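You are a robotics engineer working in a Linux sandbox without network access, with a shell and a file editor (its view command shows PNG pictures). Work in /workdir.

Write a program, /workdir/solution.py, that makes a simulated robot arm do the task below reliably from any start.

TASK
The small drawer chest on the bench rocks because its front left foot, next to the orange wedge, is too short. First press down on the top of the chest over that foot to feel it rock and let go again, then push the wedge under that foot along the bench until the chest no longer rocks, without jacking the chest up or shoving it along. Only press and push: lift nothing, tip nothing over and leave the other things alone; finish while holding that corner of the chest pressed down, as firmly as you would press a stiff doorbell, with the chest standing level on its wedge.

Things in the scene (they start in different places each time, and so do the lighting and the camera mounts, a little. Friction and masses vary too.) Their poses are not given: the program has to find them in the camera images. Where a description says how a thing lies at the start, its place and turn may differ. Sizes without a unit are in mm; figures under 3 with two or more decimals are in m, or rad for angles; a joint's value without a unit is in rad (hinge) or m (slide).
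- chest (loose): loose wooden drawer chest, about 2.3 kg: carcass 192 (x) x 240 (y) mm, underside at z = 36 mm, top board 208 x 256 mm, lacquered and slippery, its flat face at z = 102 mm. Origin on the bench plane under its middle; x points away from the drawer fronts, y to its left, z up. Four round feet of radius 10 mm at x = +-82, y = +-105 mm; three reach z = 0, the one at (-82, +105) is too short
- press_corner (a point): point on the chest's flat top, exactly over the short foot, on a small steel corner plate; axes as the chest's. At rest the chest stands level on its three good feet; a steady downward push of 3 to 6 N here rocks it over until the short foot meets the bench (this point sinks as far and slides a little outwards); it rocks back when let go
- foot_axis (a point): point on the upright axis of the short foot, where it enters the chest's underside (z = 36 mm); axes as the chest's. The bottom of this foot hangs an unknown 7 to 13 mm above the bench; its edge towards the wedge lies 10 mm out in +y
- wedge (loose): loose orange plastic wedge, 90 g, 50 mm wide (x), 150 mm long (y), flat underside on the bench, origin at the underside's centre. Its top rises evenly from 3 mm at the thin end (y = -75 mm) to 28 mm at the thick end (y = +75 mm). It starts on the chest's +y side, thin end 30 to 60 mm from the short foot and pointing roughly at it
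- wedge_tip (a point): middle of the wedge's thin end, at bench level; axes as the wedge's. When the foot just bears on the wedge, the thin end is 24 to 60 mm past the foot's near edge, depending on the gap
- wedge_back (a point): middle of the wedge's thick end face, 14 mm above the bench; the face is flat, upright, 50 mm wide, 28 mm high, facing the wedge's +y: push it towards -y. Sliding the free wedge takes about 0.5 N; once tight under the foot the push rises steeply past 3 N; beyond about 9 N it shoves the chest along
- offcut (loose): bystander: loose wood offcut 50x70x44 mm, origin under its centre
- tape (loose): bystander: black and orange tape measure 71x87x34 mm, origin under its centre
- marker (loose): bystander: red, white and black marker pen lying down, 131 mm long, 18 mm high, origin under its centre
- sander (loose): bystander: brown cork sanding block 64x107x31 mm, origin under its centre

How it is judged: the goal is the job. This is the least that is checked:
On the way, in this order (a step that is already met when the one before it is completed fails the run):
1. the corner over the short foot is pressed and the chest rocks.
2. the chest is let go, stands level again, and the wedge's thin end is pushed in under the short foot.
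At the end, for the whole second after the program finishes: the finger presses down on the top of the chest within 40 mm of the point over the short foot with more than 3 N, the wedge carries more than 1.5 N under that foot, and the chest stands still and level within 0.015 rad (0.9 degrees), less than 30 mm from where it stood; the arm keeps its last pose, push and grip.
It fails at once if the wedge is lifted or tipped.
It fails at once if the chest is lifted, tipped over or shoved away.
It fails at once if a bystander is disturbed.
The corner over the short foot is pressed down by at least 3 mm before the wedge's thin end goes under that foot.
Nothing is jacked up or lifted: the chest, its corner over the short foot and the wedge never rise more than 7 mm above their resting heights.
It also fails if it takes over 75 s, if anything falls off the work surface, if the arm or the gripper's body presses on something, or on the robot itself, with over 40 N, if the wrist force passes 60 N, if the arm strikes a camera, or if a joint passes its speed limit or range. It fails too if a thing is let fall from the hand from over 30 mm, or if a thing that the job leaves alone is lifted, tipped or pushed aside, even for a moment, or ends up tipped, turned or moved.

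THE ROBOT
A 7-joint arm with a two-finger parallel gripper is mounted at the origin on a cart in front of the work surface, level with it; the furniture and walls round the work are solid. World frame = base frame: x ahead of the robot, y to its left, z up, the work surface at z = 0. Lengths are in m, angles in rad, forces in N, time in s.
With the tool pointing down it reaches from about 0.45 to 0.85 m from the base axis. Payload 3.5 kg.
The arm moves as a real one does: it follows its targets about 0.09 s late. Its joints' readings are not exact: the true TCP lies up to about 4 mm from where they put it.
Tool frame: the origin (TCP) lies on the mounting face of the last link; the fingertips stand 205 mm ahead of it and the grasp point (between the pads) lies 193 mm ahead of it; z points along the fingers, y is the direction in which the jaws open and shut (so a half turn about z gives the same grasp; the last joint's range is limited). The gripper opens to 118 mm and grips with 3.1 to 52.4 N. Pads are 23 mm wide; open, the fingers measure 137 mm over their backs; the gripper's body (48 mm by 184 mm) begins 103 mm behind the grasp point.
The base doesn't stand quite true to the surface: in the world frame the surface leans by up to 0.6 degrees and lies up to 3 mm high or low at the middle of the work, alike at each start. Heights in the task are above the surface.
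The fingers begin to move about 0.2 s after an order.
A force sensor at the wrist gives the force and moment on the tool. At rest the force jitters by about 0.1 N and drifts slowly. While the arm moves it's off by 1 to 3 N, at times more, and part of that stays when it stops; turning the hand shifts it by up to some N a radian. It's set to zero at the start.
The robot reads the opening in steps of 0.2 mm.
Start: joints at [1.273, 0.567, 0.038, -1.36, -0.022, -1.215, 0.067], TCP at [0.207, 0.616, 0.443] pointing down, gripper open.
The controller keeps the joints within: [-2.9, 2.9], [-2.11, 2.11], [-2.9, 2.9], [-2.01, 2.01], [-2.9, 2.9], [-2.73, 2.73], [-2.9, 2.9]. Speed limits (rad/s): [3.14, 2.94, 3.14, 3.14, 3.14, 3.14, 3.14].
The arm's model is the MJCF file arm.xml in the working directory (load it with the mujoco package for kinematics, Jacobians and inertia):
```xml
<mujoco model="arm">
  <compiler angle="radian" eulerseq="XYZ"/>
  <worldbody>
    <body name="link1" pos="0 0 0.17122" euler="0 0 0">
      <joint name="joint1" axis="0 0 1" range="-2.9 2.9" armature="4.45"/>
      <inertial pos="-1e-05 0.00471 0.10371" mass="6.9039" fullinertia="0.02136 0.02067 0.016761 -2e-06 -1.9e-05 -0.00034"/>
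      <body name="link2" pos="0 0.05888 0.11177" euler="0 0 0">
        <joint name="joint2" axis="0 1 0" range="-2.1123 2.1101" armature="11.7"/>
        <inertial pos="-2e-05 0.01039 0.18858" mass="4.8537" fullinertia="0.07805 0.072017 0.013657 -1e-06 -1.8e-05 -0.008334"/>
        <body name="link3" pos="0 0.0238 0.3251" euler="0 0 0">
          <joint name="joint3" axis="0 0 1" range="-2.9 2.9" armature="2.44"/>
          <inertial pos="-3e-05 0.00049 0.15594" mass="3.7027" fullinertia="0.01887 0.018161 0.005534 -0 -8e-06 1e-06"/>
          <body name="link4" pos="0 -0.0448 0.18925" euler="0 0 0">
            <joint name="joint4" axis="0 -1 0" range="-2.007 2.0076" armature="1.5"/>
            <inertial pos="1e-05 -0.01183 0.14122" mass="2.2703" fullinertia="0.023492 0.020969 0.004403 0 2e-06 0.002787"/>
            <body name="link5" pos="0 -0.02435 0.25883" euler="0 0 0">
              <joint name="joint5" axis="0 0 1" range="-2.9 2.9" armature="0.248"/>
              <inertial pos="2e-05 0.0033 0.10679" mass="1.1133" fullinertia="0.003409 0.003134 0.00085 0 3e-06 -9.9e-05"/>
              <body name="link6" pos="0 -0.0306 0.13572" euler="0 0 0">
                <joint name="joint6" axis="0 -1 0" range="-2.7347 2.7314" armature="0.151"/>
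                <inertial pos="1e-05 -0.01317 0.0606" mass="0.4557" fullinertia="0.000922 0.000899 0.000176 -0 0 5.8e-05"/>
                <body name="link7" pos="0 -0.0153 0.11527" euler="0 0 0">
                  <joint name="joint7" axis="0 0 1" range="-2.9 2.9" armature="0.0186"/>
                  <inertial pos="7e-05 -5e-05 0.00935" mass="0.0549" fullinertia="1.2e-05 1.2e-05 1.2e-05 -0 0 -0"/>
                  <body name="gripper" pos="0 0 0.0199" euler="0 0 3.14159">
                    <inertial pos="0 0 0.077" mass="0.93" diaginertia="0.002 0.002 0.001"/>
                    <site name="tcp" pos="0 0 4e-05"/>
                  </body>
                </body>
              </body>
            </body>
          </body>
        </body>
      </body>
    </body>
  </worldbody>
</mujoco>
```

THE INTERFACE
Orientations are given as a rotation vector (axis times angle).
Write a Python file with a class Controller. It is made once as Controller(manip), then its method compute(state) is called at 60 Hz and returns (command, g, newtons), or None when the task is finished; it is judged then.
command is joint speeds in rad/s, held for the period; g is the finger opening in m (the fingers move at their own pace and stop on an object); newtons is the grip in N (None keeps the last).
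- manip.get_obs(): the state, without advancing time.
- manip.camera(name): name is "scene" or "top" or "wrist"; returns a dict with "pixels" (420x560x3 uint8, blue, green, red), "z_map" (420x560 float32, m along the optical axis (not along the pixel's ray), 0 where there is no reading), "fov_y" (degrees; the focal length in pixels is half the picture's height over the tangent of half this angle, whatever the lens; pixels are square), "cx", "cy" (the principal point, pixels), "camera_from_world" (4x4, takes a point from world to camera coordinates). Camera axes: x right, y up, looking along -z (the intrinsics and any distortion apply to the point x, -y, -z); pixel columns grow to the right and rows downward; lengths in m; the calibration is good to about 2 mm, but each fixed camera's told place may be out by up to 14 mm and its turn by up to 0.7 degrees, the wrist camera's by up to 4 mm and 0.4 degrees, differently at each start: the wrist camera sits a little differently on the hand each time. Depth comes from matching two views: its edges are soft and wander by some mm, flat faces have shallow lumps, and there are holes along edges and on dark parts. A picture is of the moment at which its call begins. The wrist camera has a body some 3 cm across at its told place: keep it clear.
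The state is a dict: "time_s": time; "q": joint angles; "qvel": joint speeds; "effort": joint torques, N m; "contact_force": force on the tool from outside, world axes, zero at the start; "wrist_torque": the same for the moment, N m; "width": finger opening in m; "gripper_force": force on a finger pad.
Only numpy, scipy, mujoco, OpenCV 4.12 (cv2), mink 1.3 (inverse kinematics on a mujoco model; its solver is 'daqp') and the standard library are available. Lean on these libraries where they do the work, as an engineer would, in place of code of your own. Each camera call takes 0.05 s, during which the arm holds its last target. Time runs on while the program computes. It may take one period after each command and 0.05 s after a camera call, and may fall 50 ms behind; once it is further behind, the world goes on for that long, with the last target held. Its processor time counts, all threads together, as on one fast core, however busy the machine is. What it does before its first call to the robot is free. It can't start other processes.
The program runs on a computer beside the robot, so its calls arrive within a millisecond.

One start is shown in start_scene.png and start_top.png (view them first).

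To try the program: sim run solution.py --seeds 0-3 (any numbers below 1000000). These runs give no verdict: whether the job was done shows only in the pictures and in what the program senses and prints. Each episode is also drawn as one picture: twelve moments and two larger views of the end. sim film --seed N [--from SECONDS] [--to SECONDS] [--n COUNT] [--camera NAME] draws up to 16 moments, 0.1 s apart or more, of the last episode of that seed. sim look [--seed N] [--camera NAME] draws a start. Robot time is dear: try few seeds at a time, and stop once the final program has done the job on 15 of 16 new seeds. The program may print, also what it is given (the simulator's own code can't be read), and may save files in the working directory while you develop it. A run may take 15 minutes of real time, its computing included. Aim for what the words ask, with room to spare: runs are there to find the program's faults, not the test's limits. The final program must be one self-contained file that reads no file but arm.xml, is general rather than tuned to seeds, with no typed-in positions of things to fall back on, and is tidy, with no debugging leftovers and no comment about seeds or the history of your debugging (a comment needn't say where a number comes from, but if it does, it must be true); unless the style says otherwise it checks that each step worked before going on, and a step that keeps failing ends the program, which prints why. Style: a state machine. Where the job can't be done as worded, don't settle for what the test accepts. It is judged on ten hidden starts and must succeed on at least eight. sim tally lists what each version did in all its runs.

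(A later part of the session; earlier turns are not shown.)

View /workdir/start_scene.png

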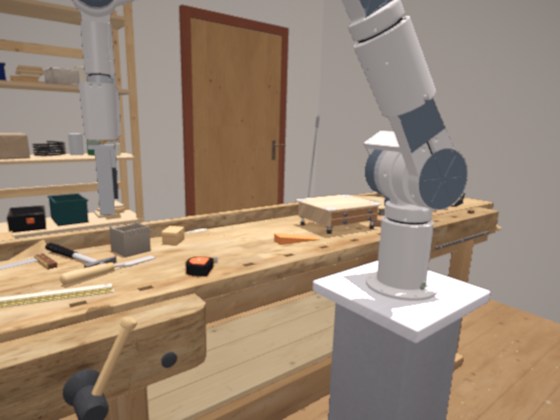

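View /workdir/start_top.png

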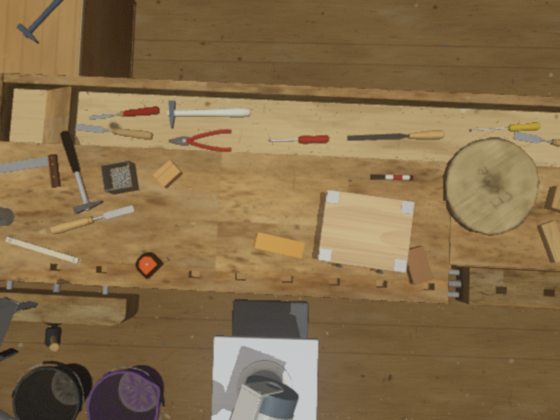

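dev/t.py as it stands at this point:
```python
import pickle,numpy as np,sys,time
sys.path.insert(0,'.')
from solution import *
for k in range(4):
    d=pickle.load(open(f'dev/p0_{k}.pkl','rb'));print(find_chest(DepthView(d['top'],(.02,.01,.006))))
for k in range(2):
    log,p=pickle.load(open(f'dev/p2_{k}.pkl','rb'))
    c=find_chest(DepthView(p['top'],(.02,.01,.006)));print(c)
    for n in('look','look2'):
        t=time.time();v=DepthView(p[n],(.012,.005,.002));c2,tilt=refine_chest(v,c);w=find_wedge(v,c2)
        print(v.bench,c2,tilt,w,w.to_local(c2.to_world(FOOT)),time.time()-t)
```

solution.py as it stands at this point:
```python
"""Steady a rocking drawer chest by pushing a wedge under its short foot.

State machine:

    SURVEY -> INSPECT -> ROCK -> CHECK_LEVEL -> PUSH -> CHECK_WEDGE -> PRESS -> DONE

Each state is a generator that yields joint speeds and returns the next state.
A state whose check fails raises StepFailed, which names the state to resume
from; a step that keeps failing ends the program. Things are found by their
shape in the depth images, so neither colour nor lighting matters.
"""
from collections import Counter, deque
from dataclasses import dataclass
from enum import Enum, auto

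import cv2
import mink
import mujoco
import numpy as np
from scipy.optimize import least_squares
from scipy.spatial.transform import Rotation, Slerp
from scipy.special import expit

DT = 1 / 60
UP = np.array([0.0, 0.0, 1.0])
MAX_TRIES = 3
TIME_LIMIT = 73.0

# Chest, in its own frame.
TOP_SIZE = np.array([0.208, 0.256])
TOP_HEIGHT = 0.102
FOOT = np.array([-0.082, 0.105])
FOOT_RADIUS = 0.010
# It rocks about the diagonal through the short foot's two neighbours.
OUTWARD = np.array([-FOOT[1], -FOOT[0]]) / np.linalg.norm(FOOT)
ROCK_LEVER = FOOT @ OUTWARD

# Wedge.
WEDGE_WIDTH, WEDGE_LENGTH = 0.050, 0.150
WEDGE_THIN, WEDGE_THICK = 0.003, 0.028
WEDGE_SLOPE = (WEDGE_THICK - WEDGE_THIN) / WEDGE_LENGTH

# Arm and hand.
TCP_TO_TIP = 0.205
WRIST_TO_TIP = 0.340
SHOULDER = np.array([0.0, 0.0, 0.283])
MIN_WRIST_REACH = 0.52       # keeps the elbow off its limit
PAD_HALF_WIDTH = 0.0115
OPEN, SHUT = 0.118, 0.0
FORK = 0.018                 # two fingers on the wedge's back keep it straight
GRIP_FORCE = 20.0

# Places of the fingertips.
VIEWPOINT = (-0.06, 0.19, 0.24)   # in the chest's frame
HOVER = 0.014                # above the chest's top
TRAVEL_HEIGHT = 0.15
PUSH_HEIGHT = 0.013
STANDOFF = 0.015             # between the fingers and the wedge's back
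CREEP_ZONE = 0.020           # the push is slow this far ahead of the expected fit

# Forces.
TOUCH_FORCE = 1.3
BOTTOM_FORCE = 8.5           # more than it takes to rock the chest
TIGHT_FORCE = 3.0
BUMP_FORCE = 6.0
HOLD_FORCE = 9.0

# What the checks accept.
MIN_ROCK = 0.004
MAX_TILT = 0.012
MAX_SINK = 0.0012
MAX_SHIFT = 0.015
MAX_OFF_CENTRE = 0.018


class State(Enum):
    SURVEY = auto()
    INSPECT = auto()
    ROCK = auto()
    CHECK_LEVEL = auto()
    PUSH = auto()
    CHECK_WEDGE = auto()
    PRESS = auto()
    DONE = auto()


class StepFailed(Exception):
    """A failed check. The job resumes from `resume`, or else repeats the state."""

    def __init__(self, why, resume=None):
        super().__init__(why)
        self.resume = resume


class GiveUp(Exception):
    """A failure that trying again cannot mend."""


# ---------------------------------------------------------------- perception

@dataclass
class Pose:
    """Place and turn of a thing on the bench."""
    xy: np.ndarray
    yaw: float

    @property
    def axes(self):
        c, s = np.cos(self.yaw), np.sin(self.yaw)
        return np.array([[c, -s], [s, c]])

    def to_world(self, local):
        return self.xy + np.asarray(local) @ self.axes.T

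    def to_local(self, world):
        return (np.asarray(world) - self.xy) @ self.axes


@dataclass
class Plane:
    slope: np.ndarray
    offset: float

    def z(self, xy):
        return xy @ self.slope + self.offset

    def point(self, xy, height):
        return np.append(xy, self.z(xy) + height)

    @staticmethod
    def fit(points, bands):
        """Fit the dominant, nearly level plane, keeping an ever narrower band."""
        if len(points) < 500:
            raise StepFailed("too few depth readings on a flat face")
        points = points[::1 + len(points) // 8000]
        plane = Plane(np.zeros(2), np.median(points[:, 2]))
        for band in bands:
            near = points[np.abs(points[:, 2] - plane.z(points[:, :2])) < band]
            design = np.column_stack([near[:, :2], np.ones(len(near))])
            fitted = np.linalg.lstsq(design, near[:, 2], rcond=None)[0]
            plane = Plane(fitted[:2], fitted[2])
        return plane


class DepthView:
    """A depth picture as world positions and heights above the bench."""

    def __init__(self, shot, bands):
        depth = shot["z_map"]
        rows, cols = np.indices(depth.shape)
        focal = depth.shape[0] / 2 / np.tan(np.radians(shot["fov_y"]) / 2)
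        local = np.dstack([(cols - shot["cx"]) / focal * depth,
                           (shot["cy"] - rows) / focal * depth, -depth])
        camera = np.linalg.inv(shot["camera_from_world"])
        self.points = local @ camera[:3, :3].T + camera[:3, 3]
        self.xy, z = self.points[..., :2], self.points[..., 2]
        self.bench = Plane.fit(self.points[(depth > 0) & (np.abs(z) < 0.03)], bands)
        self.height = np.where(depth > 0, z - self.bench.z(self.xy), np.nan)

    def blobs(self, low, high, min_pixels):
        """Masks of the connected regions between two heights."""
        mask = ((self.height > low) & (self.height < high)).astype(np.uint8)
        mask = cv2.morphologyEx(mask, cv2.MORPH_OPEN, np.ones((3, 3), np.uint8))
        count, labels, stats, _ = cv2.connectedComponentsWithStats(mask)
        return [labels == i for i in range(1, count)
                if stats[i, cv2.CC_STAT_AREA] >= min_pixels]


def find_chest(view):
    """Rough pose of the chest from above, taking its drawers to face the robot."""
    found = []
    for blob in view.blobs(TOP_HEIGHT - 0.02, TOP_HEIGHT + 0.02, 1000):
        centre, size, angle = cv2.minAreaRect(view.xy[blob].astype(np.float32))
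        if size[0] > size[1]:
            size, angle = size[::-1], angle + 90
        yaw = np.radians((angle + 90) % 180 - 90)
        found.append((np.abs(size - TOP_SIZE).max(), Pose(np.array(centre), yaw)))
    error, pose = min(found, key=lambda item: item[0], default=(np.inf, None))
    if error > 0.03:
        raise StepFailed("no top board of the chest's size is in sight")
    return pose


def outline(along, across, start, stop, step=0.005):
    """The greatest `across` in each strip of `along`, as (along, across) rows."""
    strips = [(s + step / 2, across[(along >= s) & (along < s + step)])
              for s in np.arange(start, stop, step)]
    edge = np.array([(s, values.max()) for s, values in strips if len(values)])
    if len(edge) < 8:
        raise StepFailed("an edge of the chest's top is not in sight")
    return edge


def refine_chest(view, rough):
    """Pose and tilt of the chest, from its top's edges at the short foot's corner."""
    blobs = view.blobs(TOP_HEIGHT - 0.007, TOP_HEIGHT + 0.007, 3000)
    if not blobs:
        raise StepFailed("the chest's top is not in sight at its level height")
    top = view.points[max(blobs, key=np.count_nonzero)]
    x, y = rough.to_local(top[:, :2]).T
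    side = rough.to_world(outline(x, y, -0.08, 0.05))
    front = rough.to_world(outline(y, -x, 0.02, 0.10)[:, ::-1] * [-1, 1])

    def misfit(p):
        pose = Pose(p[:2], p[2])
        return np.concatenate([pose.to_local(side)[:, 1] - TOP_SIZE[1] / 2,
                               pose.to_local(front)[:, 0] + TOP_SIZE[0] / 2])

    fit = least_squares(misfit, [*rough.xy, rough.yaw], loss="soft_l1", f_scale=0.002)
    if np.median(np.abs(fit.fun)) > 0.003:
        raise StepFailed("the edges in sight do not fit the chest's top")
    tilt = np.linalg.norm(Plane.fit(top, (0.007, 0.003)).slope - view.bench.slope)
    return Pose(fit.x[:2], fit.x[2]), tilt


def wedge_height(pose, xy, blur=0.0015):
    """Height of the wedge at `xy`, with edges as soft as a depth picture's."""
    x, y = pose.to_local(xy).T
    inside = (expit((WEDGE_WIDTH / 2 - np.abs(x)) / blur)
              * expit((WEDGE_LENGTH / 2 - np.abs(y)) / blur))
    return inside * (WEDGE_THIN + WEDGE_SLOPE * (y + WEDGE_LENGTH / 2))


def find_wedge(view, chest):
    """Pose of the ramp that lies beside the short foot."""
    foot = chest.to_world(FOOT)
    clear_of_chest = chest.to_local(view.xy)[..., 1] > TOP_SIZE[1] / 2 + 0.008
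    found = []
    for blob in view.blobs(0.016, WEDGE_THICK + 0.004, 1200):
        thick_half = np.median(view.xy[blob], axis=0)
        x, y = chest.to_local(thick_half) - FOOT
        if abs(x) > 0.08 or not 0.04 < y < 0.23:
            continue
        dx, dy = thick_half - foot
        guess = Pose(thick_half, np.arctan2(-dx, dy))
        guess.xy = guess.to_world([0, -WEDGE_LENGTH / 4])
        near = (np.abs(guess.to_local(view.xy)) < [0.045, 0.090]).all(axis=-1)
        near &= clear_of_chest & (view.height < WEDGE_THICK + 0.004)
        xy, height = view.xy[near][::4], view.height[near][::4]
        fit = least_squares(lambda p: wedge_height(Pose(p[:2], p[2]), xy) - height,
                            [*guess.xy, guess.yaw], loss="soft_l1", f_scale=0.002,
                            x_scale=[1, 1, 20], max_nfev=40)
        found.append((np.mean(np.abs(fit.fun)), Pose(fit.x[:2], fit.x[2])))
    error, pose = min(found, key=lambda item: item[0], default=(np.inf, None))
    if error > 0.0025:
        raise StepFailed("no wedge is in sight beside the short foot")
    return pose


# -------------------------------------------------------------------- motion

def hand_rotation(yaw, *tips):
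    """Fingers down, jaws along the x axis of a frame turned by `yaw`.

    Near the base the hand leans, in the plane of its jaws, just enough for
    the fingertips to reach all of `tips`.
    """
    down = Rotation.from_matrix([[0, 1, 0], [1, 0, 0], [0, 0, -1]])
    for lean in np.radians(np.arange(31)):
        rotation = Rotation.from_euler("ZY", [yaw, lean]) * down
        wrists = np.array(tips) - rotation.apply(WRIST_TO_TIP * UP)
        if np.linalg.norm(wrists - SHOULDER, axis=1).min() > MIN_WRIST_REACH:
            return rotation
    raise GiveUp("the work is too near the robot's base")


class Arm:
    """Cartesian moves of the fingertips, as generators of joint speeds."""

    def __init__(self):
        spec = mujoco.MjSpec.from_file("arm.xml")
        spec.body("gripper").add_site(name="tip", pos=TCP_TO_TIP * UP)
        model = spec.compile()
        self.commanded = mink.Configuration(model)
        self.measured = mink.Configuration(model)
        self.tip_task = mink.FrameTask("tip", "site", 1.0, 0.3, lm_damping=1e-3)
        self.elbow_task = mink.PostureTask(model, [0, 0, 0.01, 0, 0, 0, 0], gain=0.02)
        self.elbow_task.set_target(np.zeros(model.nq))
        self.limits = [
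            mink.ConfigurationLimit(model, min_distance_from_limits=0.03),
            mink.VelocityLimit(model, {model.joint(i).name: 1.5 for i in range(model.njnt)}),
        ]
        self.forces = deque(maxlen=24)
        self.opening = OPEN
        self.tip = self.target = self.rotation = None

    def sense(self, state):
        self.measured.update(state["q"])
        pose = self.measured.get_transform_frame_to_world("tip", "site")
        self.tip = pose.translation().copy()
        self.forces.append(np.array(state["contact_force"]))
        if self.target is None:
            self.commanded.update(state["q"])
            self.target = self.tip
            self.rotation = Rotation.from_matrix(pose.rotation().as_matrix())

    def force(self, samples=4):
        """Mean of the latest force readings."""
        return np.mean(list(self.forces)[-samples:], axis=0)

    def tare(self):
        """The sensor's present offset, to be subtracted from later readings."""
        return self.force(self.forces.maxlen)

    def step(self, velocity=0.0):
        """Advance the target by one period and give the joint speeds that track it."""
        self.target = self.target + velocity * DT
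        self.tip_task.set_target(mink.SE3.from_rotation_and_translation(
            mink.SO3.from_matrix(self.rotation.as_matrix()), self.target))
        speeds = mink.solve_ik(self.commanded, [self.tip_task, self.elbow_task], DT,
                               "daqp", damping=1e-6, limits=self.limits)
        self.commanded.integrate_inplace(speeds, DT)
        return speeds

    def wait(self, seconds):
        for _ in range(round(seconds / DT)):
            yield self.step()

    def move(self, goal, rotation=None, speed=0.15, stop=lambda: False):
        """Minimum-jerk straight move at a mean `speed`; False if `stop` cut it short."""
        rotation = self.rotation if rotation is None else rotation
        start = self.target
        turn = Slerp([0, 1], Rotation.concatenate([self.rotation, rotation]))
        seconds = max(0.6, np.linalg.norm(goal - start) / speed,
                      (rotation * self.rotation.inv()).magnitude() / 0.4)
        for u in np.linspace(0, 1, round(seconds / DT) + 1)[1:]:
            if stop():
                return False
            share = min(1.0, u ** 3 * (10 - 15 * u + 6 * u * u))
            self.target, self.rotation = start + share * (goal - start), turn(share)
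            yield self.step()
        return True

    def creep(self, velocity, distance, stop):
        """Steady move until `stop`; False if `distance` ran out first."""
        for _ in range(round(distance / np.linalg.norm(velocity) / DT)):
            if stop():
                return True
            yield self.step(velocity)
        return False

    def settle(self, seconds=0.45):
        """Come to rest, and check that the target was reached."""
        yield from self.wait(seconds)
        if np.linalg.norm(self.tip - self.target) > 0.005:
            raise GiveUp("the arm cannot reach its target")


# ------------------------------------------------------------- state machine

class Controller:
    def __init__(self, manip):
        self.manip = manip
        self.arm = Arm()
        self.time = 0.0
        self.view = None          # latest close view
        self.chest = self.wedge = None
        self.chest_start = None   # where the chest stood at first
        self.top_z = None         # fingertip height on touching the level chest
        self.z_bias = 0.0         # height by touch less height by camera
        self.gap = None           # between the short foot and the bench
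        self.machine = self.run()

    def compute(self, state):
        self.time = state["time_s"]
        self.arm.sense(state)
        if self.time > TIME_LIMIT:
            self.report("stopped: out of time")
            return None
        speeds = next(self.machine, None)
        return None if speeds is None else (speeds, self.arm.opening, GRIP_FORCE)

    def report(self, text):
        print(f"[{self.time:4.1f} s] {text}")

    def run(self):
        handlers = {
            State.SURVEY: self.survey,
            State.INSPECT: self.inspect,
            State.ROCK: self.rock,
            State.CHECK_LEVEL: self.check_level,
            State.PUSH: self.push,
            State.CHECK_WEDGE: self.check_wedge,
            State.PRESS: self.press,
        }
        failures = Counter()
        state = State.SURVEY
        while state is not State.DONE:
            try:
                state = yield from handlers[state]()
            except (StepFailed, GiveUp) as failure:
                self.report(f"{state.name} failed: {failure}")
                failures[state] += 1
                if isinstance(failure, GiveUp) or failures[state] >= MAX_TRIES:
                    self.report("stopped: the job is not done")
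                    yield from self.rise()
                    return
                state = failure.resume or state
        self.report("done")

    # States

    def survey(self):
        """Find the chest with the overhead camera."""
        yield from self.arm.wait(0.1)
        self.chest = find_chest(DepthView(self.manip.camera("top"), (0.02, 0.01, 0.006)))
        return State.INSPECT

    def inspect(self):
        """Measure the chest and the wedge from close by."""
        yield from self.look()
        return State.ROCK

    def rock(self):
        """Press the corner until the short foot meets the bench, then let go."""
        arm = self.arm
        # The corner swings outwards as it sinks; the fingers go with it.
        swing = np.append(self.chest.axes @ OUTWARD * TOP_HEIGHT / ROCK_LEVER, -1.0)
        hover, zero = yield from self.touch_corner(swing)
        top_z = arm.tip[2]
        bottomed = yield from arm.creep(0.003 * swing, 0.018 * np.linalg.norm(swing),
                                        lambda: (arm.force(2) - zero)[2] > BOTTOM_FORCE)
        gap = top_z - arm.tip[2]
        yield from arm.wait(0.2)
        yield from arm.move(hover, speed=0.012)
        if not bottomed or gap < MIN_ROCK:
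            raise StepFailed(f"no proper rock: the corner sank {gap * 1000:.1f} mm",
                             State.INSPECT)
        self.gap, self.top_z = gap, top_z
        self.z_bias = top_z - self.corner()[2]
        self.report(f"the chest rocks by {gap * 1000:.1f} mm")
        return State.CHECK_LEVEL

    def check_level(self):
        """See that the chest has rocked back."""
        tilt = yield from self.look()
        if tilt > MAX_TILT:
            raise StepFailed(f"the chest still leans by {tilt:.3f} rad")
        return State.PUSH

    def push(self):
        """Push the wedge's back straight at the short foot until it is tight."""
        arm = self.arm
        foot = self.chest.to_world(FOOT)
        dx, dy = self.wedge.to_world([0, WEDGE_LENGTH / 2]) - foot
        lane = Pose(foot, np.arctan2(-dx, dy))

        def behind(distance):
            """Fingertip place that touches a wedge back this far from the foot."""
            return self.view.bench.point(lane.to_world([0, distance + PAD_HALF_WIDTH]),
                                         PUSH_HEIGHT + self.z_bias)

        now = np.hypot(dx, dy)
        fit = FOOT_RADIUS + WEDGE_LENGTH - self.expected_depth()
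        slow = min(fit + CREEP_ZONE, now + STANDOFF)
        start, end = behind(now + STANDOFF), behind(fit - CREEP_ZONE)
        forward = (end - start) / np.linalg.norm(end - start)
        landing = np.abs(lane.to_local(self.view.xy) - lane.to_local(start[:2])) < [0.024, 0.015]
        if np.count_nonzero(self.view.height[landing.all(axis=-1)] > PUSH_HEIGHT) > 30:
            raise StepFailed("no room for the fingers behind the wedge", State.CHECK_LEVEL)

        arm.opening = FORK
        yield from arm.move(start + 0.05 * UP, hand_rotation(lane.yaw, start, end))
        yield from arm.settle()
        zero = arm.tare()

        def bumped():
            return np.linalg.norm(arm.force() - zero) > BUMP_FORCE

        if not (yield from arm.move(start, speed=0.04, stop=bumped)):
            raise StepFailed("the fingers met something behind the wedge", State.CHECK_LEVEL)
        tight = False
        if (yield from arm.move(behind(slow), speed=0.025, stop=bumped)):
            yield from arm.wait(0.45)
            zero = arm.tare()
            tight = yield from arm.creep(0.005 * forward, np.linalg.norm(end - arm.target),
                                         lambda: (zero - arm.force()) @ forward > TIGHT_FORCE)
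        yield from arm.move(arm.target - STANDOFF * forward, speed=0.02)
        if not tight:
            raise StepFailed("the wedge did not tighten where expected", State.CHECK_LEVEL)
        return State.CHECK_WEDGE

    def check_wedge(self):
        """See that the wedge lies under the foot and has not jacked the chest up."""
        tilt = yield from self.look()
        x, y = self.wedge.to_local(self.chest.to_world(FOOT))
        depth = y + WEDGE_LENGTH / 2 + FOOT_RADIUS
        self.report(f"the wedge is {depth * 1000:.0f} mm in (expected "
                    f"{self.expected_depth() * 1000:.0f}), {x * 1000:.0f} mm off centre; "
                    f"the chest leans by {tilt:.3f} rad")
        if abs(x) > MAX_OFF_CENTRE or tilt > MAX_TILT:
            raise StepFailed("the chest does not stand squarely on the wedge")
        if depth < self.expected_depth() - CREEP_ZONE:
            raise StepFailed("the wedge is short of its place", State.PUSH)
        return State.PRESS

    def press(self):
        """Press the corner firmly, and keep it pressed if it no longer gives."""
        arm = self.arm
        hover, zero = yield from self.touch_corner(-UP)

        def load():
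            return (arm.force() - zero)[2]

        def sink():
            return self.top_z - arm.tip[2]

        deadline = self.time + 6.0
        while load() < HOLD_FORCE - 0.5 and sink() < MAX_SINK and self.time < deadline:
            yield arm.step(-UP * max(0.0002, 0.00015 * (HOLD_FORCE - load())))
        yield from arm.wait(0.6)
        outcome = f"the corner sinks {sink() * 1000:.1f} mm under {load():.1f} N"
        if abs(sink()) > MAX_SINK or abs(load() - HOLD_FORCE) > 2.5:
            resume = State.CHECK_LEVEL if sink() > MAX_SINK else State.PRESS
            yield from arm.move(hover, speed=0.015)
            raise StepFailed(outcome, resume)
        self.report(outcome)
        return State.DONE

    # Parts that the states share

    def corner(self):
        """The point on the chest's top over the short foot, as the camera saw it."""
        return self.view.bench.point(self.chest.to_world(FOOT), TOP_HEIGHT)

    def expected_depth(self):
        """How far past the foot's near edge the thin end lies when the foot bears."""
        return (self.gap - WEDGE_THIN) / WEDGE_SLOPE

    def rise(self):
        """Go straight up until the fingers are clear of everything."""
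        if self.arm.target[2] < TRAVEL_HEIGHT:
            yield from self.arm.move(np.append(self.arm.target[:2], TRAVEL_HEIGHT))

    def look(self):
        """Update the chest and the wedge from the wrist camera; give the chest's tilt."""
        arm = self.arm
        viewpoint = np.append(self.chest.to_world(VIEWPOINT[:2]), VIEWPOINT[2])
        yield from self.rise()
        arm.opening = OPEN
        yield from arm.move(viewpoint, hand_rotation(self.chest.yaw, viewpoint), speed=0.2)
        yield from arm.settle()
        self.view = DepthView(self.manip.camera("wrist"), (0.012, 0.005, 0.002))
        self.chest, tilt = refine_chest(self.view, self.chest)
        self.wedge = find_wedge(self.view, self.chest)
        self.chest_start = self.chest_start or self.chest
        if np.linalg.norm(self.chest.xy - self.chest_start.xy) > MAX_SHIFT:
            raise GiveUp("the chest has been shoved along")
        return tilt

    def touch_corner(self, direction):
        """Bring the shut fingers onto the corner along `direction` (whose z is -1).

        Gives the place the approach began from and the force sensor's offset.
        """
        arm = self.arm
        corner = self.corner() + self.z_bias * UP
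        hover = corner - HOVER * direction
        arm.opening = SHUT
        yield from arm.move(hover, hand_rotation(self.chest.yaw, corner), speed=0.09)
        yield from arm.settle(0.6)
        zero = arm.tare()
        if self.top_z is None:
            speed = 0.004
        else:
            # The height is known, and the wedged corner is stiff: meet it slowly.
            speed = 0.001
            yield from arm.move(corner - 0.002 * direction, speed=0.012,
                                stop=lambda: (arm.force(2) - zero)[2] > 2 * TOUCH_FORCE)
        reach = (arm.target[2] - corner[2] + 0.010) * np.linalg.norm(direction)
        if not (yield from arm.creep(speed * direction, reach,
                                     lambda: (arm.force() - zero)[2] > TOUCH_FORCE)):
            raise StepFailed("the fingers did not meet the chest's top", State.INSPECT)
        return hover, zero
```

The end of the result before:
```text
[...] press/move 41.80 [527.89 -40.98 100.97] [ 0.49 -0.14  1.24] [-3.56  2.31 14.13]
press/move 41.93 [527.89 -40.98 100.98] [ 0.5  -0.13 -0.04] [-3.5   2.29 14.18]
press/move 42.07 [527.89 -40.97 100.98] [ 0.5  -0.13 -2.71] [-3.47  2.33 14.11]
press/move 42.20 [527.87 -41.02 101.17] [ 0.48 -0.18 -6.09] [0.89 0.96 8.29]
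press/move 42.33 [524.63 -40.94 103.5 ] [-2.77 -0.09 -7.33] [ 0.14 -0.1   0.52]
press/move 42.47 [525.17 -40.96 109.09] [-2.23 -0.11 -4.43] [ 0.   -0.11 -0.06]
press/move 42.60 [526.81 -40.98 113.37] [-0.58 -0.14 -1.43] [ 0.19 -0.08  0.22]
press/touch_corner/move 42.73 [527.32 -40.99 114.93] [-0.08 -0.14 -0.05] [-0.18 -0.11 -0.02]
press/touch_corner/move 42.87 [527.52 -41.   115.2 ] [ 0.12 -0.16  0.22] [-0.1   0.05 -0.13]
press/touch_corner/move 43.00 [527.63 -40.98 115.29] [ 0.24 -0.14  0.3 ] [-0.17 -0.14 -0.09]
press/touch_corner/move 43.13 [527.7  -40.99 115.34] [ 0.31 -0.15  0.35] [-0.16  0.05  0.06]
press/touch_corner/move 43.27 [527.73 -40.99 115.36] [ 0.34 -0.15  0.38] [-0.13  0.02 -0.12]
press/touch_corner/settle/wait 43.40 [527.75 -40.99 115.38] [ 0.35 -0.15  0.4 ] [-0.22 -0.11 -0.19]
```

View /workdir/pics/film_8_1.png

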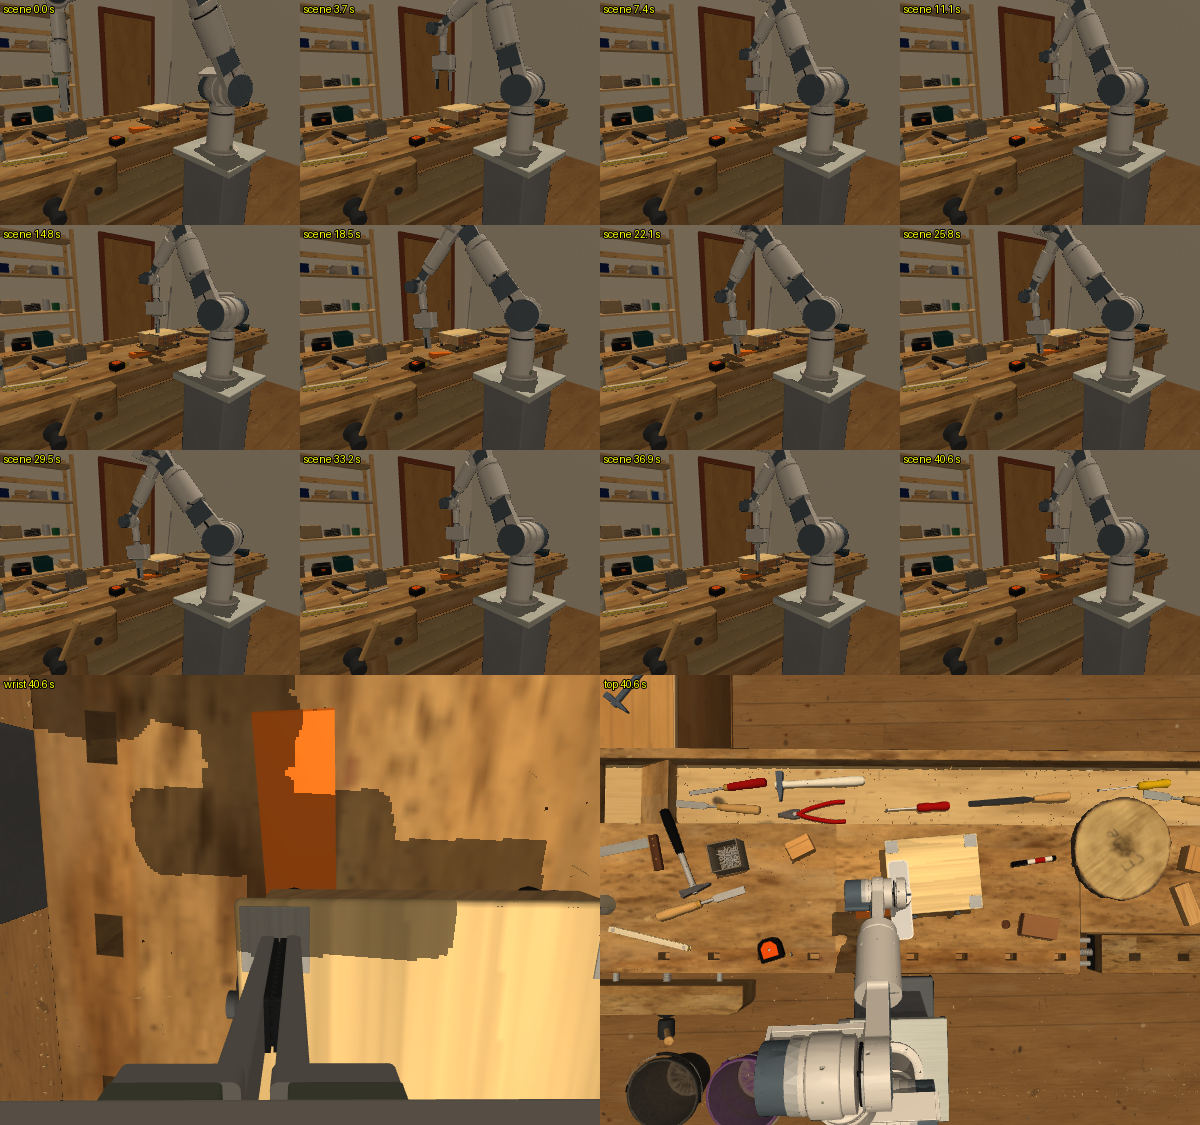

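```bash
cd /workdir; cat > dev/t.py <<'E'
import pickle,numpy as np,sys
np.set_printoptions(precision=2,suppress=True,linewidth=160)
for k in sys.argv[1:]:
    log,p=pickle.load(open(f'dev/r_{k}.pkl','rb'))
    j=[i for i,l in enumerate(log) if l[0]=='rock/wait'][0]
    a=[i for i,l in enumerate(log) if l[0]=='rock/creep'][0]
    for i in list(range(a-24,j-16,12))+list(range(j-16,j+12))+list(range(j+12,j+100,6)):
        ph,st,pc,pm=log[i];print(ph,'%.2f'%st['time_s'],pm*1000,(pm-pc)*1000,st['contact_force'])
E
python dev/t.py 71125200 e6461800
```

```text
rock/touch_corner/creep 9.15 [474.68 -25.57 102.76] [ 0.82 -0.1   0.91] [1.98 1.71 0.03]
rock/touch_corner/creep 9.35 [474.17 -25.23 101.97] [ 0.83 -0.11  0.92] [ 1.7   1.68 -0.11]
rock/creep 9.55 [473.73 -24.93 101.24] [ 0.9  -0.16  0.98] [2.02 1.55 1.37]
rock/creep 9.75 [473.29 -24.63 100.6 ] [ 0.85 -0.12  0.93] [1.78 1.55 2.59]
rock/creep 9.95 [472.84 -24.33  99.96] [ 0.79 -0.09  0.89] [1.3  1.79 2.46]
rock/creep 10.15 [472.33 -23.96  99.26] [0.68 0.02 0.79] [1.64 1.1  2.63]
rock/creep 10.35 [471.9  -23.65  98.65] [0.64 0.06 0.78] [1.4  0.86 2.63]
rock/creep 10.55 [471.48 -23.35  98.05] [0.61 0.09 0.78] [1.42 1.11 2.58]
rock/creep 10.75 [471.06 -23.07  97.44] [0.59 0.11 0.77] [1.18 1.36 2.71]
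rock/creep 10.95 [470.65 -22.79  96.84] [0.57 0.13 0.77] [0.97 1.58 3.15]
rock/creep 11.15 [470.25 -22.51  96.25] [0.56 0.14 0.78] [0.63 1.55 2.82]
rock/creep 11.35 [469.85 -22.24  95.64] [0.56 0.15 0.77] [0.46 1.78 3.15]
rock/creep 11.55 [469.47 -21.98  95.04] [0.57 0.14 0.77] [0.1  1.75 3.76]
rock/creep 11.75 [469.09 -21.71  94.44] [0.58 0.15 0.77] [-0.14  2.01  3.67]
rock/creep 11.92 [468.81 -21.49  93.94] [0.62 0.15 0.77] [-0.56  2.13  3.71]
rock/creep 11.93 [468.8  -21.47  93.89] [0.64 0.15 0.77] [-0.09  1.85  3.7 ]
rock/creep 11.95 [468.78 -21.44  93.84] [0.66 0.15 0.77] [-0.28  1.82  3.68]
rock/creep 11.97 [468.76 -21.42  93.79] [0.67 0.15 0.77] [-0.13  1.71  3.86]
rock/creep 11.98 [468.73 -21.43  93.75] [0.68 0.12 0.78] [-0.05  2.33  4.17]
rock/creep 12.00 [468.72 -21.47  93.73] [0.7  0.05 0.81] [0.02 2.94 4.73]
rock/creep 12.02 [468.72 -21.49  93.71] [0.73 0.02 0.84] [-0.07  3.68  5.44]
rock/creep 12.03 [468.71 -21.49  93.69] [ 0.75 -0.01  0.87] [-0.08  3.86  5.8 ]
rock/creep 12.05 [468.69 -21.48  93.66] [ 0.77 -0.02  0.89] [-0.35  3.78  5.98]
rock/creep 12.07 [468.69 -21.47  93.64] [ 0.8  -0.04  0.92] [-0.27  3.44  6.12]
rock/creep 12.08 [468.68 -21.45  93.62] [ 0.82 -0.03  0.95] [-0.21  3.35  6.3 ]
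rock/creep 12.10 [468.67 -21.44  93.6 ] [ 0.84 -0.04  0.98] [-0.24  3.52  6.59]
rock/creep 12.12 [468.67 -21.42  93.58] [ 0.87 -0.05  1.01] [-0.35  3.37  7.19]
rock/creep 12.13 [468.66 -21.41  93.55] [ 0.89 -0.07  1.03] [-0.52  3.27  7.49]
rock/creep 12.15 [468.65 -21.41  93.53] [ 0.92 -0.09  1.07] [-0.46  3.37  7.78]
rock/creep 12.17 [468.63 -21.4   93.52] [ 0.94 -0.1   1.1 ] [-0.49  3.29  8.22]
rock/wait 12.18 [468.63 -21.4   93.5 ] [ 0.94 -0.1   1.08] [-0.46  3.25  8.72]
rock/wait 12.20 [468.63 -21.39  93.48] [ 0.93 -0.09  1.06] [-0.43  3.44  8.97]
rock/wait 12.22 [468.61 -21.39  93.46] [ 0.92 -0.09  1.04] [-0.27  3.28  9.55]
rock/wait 12.23 [468.62 -21.38  93.45] [ 0.92 -0.07  1.03] [-0.64  3.3   9.79]
rock/wait 12.25 [468.61 -21.38  93.43] [ 0.91 -0.07  1.01] [-0.39  3.35 10.03]
rock/wait 12.27 [468.61 -21.38  93.43] [ 0.91 -0.07  1.01] [-0.5   3.26  9.96]
rock/wait 12.28 [468.6  -21.38  93.42] [ 0.91 -0.07  1.  ] [-0.46  3.23 10.21]
rock/wait 12.30 [468.61 -21.37  93.42] [ 0.91 -0.07  1.  ] [-0.57  3.47 10.4 ]
rock/wait 12.32 [468.6  -21.37  93.42] [ 0.9  -0.07  1.  ] [-0.61  3.28 10.4 ]
rock/wait 12.33 [468.61 -21.37  93.42] [ 0.91 -0.07  1.  ] [-0.57  3.1  10.4 ]
rock/wait 12.35 [468.6  -21.38  93.42] [ 0.9  -0.07  1.  ] [-0.5   3.12 10.42]
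rock/wait 12.37 [468.61 -21.38  93.42] [ 0.91 -0.08  1.  ] [-0.64  3.3  10.29]
rock/move 12.38 [468.61 -21.37  93.42] [ 0.91 -0.06  1.  ] [-0.58  3.16 10.33]
rock/move 12.48 [468.6  -21.38  93.42] [ 0.89 -0.06  0.97] [-0.69  3.17 10.49]
rock/move 12.58 [468.6  -21.38  93.42] [ 0.8  -0.    0.84] [-0.56  3.32 10.22]
rock/move 12.68 [468.61 -21.38  93.42] [0.61 0.13 0.54] [-0.53  3.2  10.43]
rock/move 12.78 [468.61 -21.38  93.42] [0.27 0.36 0.02] [-0.66  3.35 10.44]
rock/move 12.88 [468.61 -21.38  93.42] [-0.22  0.69 -0.72] [-0.5   3.2  10.48]
rock/move 12.98 [468.6  -21.38  93.42] [-0.87  1.13 -1.72] [-0.52  3.26 10.32]
rock/move 13.08 [468.58 -21.37  93.43] [-1.68  1.66 -2.91] [0.6  3.33 9.69]
rock/move 13.18 [468.61 -21.4   93.76] [-2.57  2.26 -3.99] [1.71 2.03 3.3 ]
rock/move 13.28 [469.11 -21.43  94.86] [-3.1   2.92 -4.46] [2.24 1.35 1.63]
rock/move 13.38 [470.44 -22.16  96.64] [-2.87  2.94 -4.37] [0.74 2.5  2.95]
rock/move 13.48 [472.09 -23.4   98.85] [-2.37  2.47 -3.91] [0.14 3.58 4.09]
rock/move 13.58 [474.18 -24.85 101.7 ] [-1.44  1.8  -2.83] [ 0.93  1.47 -0.27]
rock/move 13.68 [475.75 -26.26 104.06] [-0.99  1.15 -2.19] [ 2.21  1.47 -0.62]
rock/move 13.78 [476.98 -27.34 106.19] [-0.84  0.79 -1.7 ] [ 1.77  1.56 -0.4 ]
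rock/touch_corner/creep 9.35 [529.22 -42.29 102.62] [ 0.62 -0.53  1.01] [0.45 0.1  0.14]
rock/touch_corner/creep 9.55 [528.82 -41.8  101.81] [ 0.63 -0.53  1.01] [ 0.1  -0.04  0.06]
rock/creep 9.75 [528.47 -41.36 101.08] [ 0.67 -0.57  1.06] [ 0.05 -0.62  1.69]
rock/creep 9.95 [528.15 -40.96 100.48] [ 0.65 -0.54  1.05] [-0.37 -0.37  2.44]
rock/creep 10.15 [527.79 -40.52  99.83] [ 0.58 -0.47  1.  ] [-0.46 -0.09  3.02]
rock/creep 10.35 [527.43 -40.1   99.18] [ 0.53 -0.41  0.96] [-0.82  0.46  3.62]
rock/creep 10.55 [527.09 -39.7   98.57] [ 0.49 -0.38  0.95] [-1.    1.25  4.23]
rock/creep 10.75 [526.76 -39.31  97.96] [ 0.46 -0.36  0.94] [-1.14  1.97  4.82]
rock/creep 10.95 [526.44 -38.92  97.37] [ 0.44 -0.33  0.95] [-1.39  1.9   5.42]
rock/creep 11.15 [526.1  -38.52  96.76] [ 0.4  -0.29  0.94] [-1.54  2.34  5.21]
rock/creep 11.35 [525.77 -38.13  96.16] [ 0.37 -0.27  0.94] [-1.72  2.42  5.7 ]
rock/creep 11.55 [525.45 -37.74  95.56] [ 0.35 -0.24  0.94] [-1.74  2.72  5.93]
rock/creep 11.75 [525.05 -37.19  94.85] [ 0.25 -0.06  0.83] [-1.6   1.31  4.75]
rock/creep 11.95 [524.74 -36.83  94.24] [ 0.25 -0.06  0.81] [-2.14  1.89  5.85]
rock/creep 12.15 [524.43 -36.45  93.64] [ 0.24 -0.05  0.81] [-2.06  2.31  5.29]
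rock/creep 12.35 [524.11 -36.06  93.03] [ 0.22 -0.03  0.81] [-1.98  2.08  5.26]
rock/creep 12.47 [523.94 -35.85  92.67] [ 0.22 -0.03  0.8 ] [-2.28  1.76  5.1 ]
rock/creep 12.48 [523.91 -35.82  92.62] [ 0.22 -0.03  0.8 ] [-2.1   1.89  5.09]
rock/creep 12.50 [523.88 -35.79  92.57] [ 0.22 -0.03  0.8 ] [-2.16  1.74  4.9 ]
rock/creep 12.52 [523.86 -35.76  92.51] [ 0.22 -0.03  0.79] [-2.09  1.88  4.95]
rock/creep 12.53 [523.83 -35.72  92.46] [ 0.21 -0.03  0.79] [-2.24  2.03  4.88]
rock/creep 12.55 [523.81 -35.7   92.42] [ 0.22 -0.04  0.8 ] [-2.2   1.87  4.98]
rock/creep 12.57 [523.78 -35.66  92.37] [ 0.21 -0.03  0.79] [-2.06  2.07  5.16]
rock/creep 12.58 [523.77 -35.64  92.33] [ 0.22 -0.04  0.81] [-2.31  1.86  5.65]
rock/creep 12.60 [523.76 -35.62  92.29] [ 0.24 -0.04  0.82] [-2.52  1.67  6.  ]
rock/creep 12.62 [523.75 -35.59  92.26] [ 0.26 -0.05  0.84] [-2.26  1.7   6.68]
rock/creep 12.63 [523.73 -35.58  92.23] [ 0.27 -0.06  0.86] [-2.46  1.27  6.97]
rock/creep 12.65 [523.73 -35.56  92.21] [ 0.29 -0.08  0.89] [-2.6   1.32  7.35]
rock/creep 12.67 [523.72 -35.55  92.19] [ 0.3  -0.1   0.92] [-2.74  1.11  7.55]
rock/creep 12.68 [523.72 -35.54  92.18] [ 0.33 -0.12  0.95] [-2.8   1.09  8.14]
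rock/creep 12.70 [523.72 -35.52  92.16] [ 0.35 -0.13  0.98] [-2.6   0.64  8.56]
rock/creep 12.72 [523.7  -35.52  92.14] [ 0.36 -0.15  1.02] [-2.68  0.83  8.78]
rock/wait 12.73 [523.7  -35.5   92.11] [ 0.36 -0.14  0.99] [-2.73  0.61  8.9 ]
rock/wait 12.75 [523.7  -35.48  92.1 ] [ 0.36 -0.12  0.98] [-2.65  0.65  9.34]
rock/wait 12.77 [523.7  -35.48  92.08] [ 0.36 -0.12  0.96] [-2.78  0.55  9.76]
rock/wait 12.78 [523.69 -35.47  92.06] [ 0.35 -0.11  0.94] [-2.82  0.42  9.91]
rock/wait 12.80 [523.69 -35.46  92.05] [ 0.35 -0.09  0.93] [-2.75  0.49 10.08]
rock/wait 12.82 [523.68 -35.46  92.05] [ 0.34 -0.1   0.92] [-3.02  0.27 10.27]
rock/wait 12.83 [523.68 -35.45  92.04] [ 0.34 -0.09  0.92] [-2.95  0.4  10.46]
rock/wait 12.85 [523.69 -35.45  92.04] [ 0.35 -0.09  0.92] [-3.11  0.32 10.53]
rock/wait 12.87 [523.69 -35.46  92.04] [ 0.35 -0.1   0.92] [-3.11  0.44 10.69]
rock/wait 12.88 [523.68 -35.47  92.03] [ 0.34 -0.1   0.91] [-2.99  0.27 10.45]
rock/wait 12.90 [523.68 -35.45  92.04] [ 0.34 -0.09  0.91] [-3.04  0.35 10.45]
rock/wait 12.92 [523.69 -35.46  92.04] [ 0.34 -0.09  0.92] [-3.1   0.3  10.51]
rock/move 12.93 [523.68 -35.46  92.04] [ 0.34 -0.1   0.91] [-3.21  0.1  10.41]
rock/move 13.03 [523.69 -35.45  92.05] [ 0.34 -0.08  0.9 ] [-2.88  0.22 10.34]
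rock/move 13.13 [523.69 -35.46  92.04] [ 0.27 -0.    0.77] [-3.16  0.33 10.52]
rock/move 13.23 [523.7  -35.45  92.04] [0.14 0.18 0.48] [-3.16  0.37 10.44]
rock/move 13.33 [523.68 -35.45  92.04] [-0.13  0.48 -0.01] [-3.23  0.2  10.57]
rock/move 13.43 [523.68 -35.46  92.04] [-0.48  0.9  -0.73] [-3.15  0.2  10.51]
rock/move 13.53 [523.68 -35.45  92.04] [-0.95  1.49 -1.67] [-3.13  0.37 10.32]
rock/move 13.63 [523.68 -35.45  92.04] [-1.54  2.2  -2.83] [-2.83  0.18 10.63]
rock/move 13.73 [523.58 -35.45  92.11] [-2.32  3.03 -4.12] [-0.3  -0.12  7.51]
rock/move 13.83 [523.63 -35.43  92.71] [-3.03  3.97 -5.05] [ 0.31 -0.57  1.13]
rock/move 13.93 [524.55 -36.49  94.32] [-2.94  3.92 -5.09] [-0.37  0.78  3.3 ]
rock/move 14.03 [525.89 -38.15  96.63] [-2.47  3.32 -4.51] [-1.73  2.32  5.03]
rock/move 14.13 [527.49 -40.02  99.45] [-1.76  2.52 -3.45] [-1.1   1.38  5.23]
rock/move 14.23 [528.76 -41.51 101.55] [-1.36  2.09 -3.08] [-0.05  0.28 -0.3 ]
rock/move 14.33 [530.02 -43.05 103.72] [-0.93  1.56 -2.58] [ 0.37  0.77 -0.23]
```

```bash
cd /workdir; python - <<'E'
s=open('solution.py').read()
def rep(a,b):
    global s
    assert s.count(a)==1,a
    s=s.replace(a,b)
rep("ROCK_LEVER = FOOT @ OUTWARD\n","""FOOT_LEVER = FOOT @ OUTWARD
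# On the sloping top the fingertips bear with their inner edge.
FINGER_LEVER = FOOT_LEVER - 0.014
""")
rep("HOVER = 0.014 ","HOVER = 0.012 ")
rep("""is slow this far ahead of the expected fit
""","""is slow this far either side of the expected fit

# Speeds near contact. Much slower, the joints stick and the force comes in jumps.
PRESS_SPEED = 0.003
PUSH_SPEED = 0.005
""")
rep("BOTTOM_FORCE = 8.5           #","BOTTOM_FORCE = 9.5           #")
rep("HOLD_FORCE = 9.0\n","HOLD_FORCE = 9.0\nRUN_ON_FORCE = 2.0           # what a press still gains after the order to stop\n")
rep("MAX_OFF_CENTRE = 0.018\n","MAX_OFF_CENTRE = 0.018\nHOLD_RANGE = (7.5, 12.0)\n")
a=s.index("        swing = np.append(");b=s.index("        self.report(f\"the chest rocks")
s=s[:a]+'''        swing = np.append(self.chest.axes @ OUTWARD * TOP_HEIGHT / FINGER_LEVER, -1.0)
        hover, load = yield from self.touch_corner(swing)
        top_z = arm.tip[2]
        bottomed = yield from arm.creep(PRESS_SPEED * swing, 0.018 * np.linalg.norm(swing),
                                        lambda: load() > BOTTOM_FORCE)
        gap = (top_z - arm.tip[2]) * FOOT_LEVER / FINGER_LEVER
        yield from arm.wait(0.2)
        yield from arm.move(hover, speed=0.012)
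        if not bottomed or gap < MIN_ROCK:
            raise StepFailed(f"no proper rock: the corner sank {gap * 1000:.1f} mm",
                             State.INSPECT)
        self.gap, self.top_z = gap, top_z
        self.z_bias = top_z - self.corner()[2]
'''+s[b:]
rep("""arm.creep(0.005 * forward, np.linalg.norm(end - arm.target),
                                         lambda: (zero - arm.force()) @ forward > TIGHT_FORCE)""",
"""arm.creep(
                PUSH_SPEED * forward, np.linalg.norm(end - arm.target),
                lambda: (zero - arm.force()) @ forward > TIGHT_FORCE)""")
a=s.index("        hover, zero = yield from self.touch_corner(-UP)");b=s.index("    # Parts that the states share")
s=s[:a]+'''        hover, load = yield from self.touch_corner(-UP)
        yield from arm.creep(-PRESS_SPEED * UP, 0.004,
                             lambda: load() > HOLD_FORCE - RUN_ON_FORCE)
        yield from arm.wait(0.8)
        force, sink = load(20), self.top_z - arm.tip[2]
        outcome = f"the corner sinks {sink * 1000:.1f} mm under {force:.1f} N"
        if abs(sink) > MAX_SINK or not HOLD_RANGE[0] < force < HOLD_RANGE[1]:
            yield from arm.move(hover, speed=0.015)
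            raise StepFailed(outcome, State.CHECK_LEVEL if sink > MAX_SINK else State.PRESS)
        self.report(outcome)
        return State.DONE

'''+s[b:]
rep("Gives the place the approach began from and the force sensor's offset.","Gives the place the approach began from, and a gauge of the downward press.")
a=s.index("        if self.top_z is None:\n            speed")
s=s[:a]+'''
        def load(samples=3):
            return (arm.force(samples) - zero)[2]

        if not (yield from arm.creep(PRESS_SPEED * direction,
                                     2 * HOVER * np.linalg.norm(direction),
                                     lambda: load() > TOUCH_FORCE)):
            raise StepFailed("the fingers did not meet the chest's top", State.INSPECT)
        return hover, load
'''
open('solution.py','w').write(s)
E
cat solution.py dev/tail.py > dev/d.py; sim run dev/d.py --seeds 2-7
```

```text
seed 2: ran (41.38 s)
  peaks (forces smoothed over 0.04 s; joint_speed as a share of its limit): {'wrist_N': 13.08, 'joint_speed': 0.25}
  printed:
    [15.9 s] the chest rocks by 10.1 mm
    [31.5 s] the wedge is 47 mm in (expected 43), -3 mm off centre; the chest leans by 0.001 rad
    [39.0 s] the corner sinks -0.1 mm under 9.4 N
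    [39.0 s] done
    log e6461800 chest Pose(xy=array([ 0.5845831 , -0.16061434]), yaw=np.float64(-0.21933233815327183)) now Pose(xy=array([ 0.58518377, -0.16117017]), yaw=np.float64(-0.2135413264413054))
seed 3: ran (41.23 s)
  peaks (forces smoothed over 0.04 s; joint_speed as a share of its limit): {'wrist_N': 11.96, 'joint_speed': 0.28}
  printed:
    [15.6 s] the chest rocks by 7.2 mm
    [31.4 s] the wedge is 30 mm in (expected 25), -2 mm off centre; the chest leans by 0.001 rad
    [38.9 s] the corner sinks -0.4 mm under 9.3 N
    [38.9 s] done
    log 06a8c600 chest Pose(xy=array([ 0.60112741, -0.09154652]), yaw=np.float64(-0.05117718264962405)) now Pose(xy=array([ 0.60098353, -0.09133048]), yaw=np.float64(-0.04955703197502432))
seed 4: ran (41.7 s)
  peaks (forces smoothed over 0.04 s; joint_speed as a share of its limit): {'wrist_N': 12.63, 'joint_speed': 0.24}
  printed:
    [14.9 s] the chest rocks by 10.6 mm
    [31.8 s] the wedge is 49 mm in (expected 46), -2 mm off centre; the chest leans by 0.001 rad
    [39.4 s] the corner sinks 0.2 mm under 9.6 N
    [39.4 s] done
    log a88e3a00 chest Pose(xy=array([0.52316576, 0.00217587]), yaw=np.float64(-0.21816607217616674)) now Pose(xy=array([0.52232109, 0.0020528 ]), yaw=np.float64(-0.22209022214409507))
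seed 5: ran (40.28 s)
  peaks (forces smoothed over 0.04 s; joint_speed as a share of its limit): {'wrist_N': 11.51, 'joint_speed': 0.27}
  printed:
    [14.4 s] the chest rocks by 7.3 mm
    [30.3 s] the wedge is 28 mm in (expected 26), -1 mm off centre; the chest leans by 0.001 rad
    [37.9 s] the corner sinks 0.1 mm under 9.5 N
    [37.9 s] done
    log 1b081a00 chest Pose(xy=array([ 0.55936022, -0.12185522]), yaw=np.float64(-0.14107262667833514)) now Pose(xy=array([ 0.55909557, -0.1217409 ]), yaw=np.float64(-0.14389076422847408))
seed 6: ran (44.3 s)
  peaks (forces smoothed over 0.04 s; joint_speed as a share of its limit): {'wrist_N': 11.99, 'joint_speed': 0.28}
  printed:
    [17.8 s] the chest rocks by 12.9 mm
    [34.4 s] the wedge is 60 mm in (expected 59), -2 mm off centre; the chest leans by 0.001 rad
    [42.0 s] the corner sinks -0.0 mm under 9.4 N
    [42.0 s] done
    log 01c95400 chest Pose(xy=array([ 0.51939185, -0.14786861]), yaw=np.float64(-0.10970843938534174)) now Pose(xy=array([ 0.52008278, -0.14804806]), yaw=np.float64(-0.10564735895276747))
seed 7: ran (41.68 s)
  peaks (forces smoothed over 0.04 s; joint_speed as a share of its limit): {'wrist_N': 12.83, 'joint_speed': 0.26}
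  printed:
    [16.8 s] the chest rocks by 8.8 mm
    [31.8 s] the wedge is 38 mm in (expected 35), -5 mm off centre; the chest leans by 0.001 rad
    [39.3 s] the corner sinks -0.1 mm under 9.7 N
    [39.3 s] done
    log b3edd200 chest Pose(xy=array([ 0.56377638, -0.10011954]), yaw=np.float64(-0.17275026717353117)) now Pose(xy=array([ 0.56394414, -0.10038628]), yaw=np.float64(-0.16680652759102177))
seed 2 drawn, picture: /workdir/pics/film_14_2.png
seed 3 drawn, picture: /workdir/pics/film_14_3.png
seed 4 drawn, picture: /workdir/pics/film_14_4.png
seed 5 drawn, picture: /workdir/pics/film_14_5.png
seed 6 drawn, picture: /workdir/pics/film_14_6.png
seed 7 drawn, picture: /workdir/pics/film_14_7.png
6 run
```

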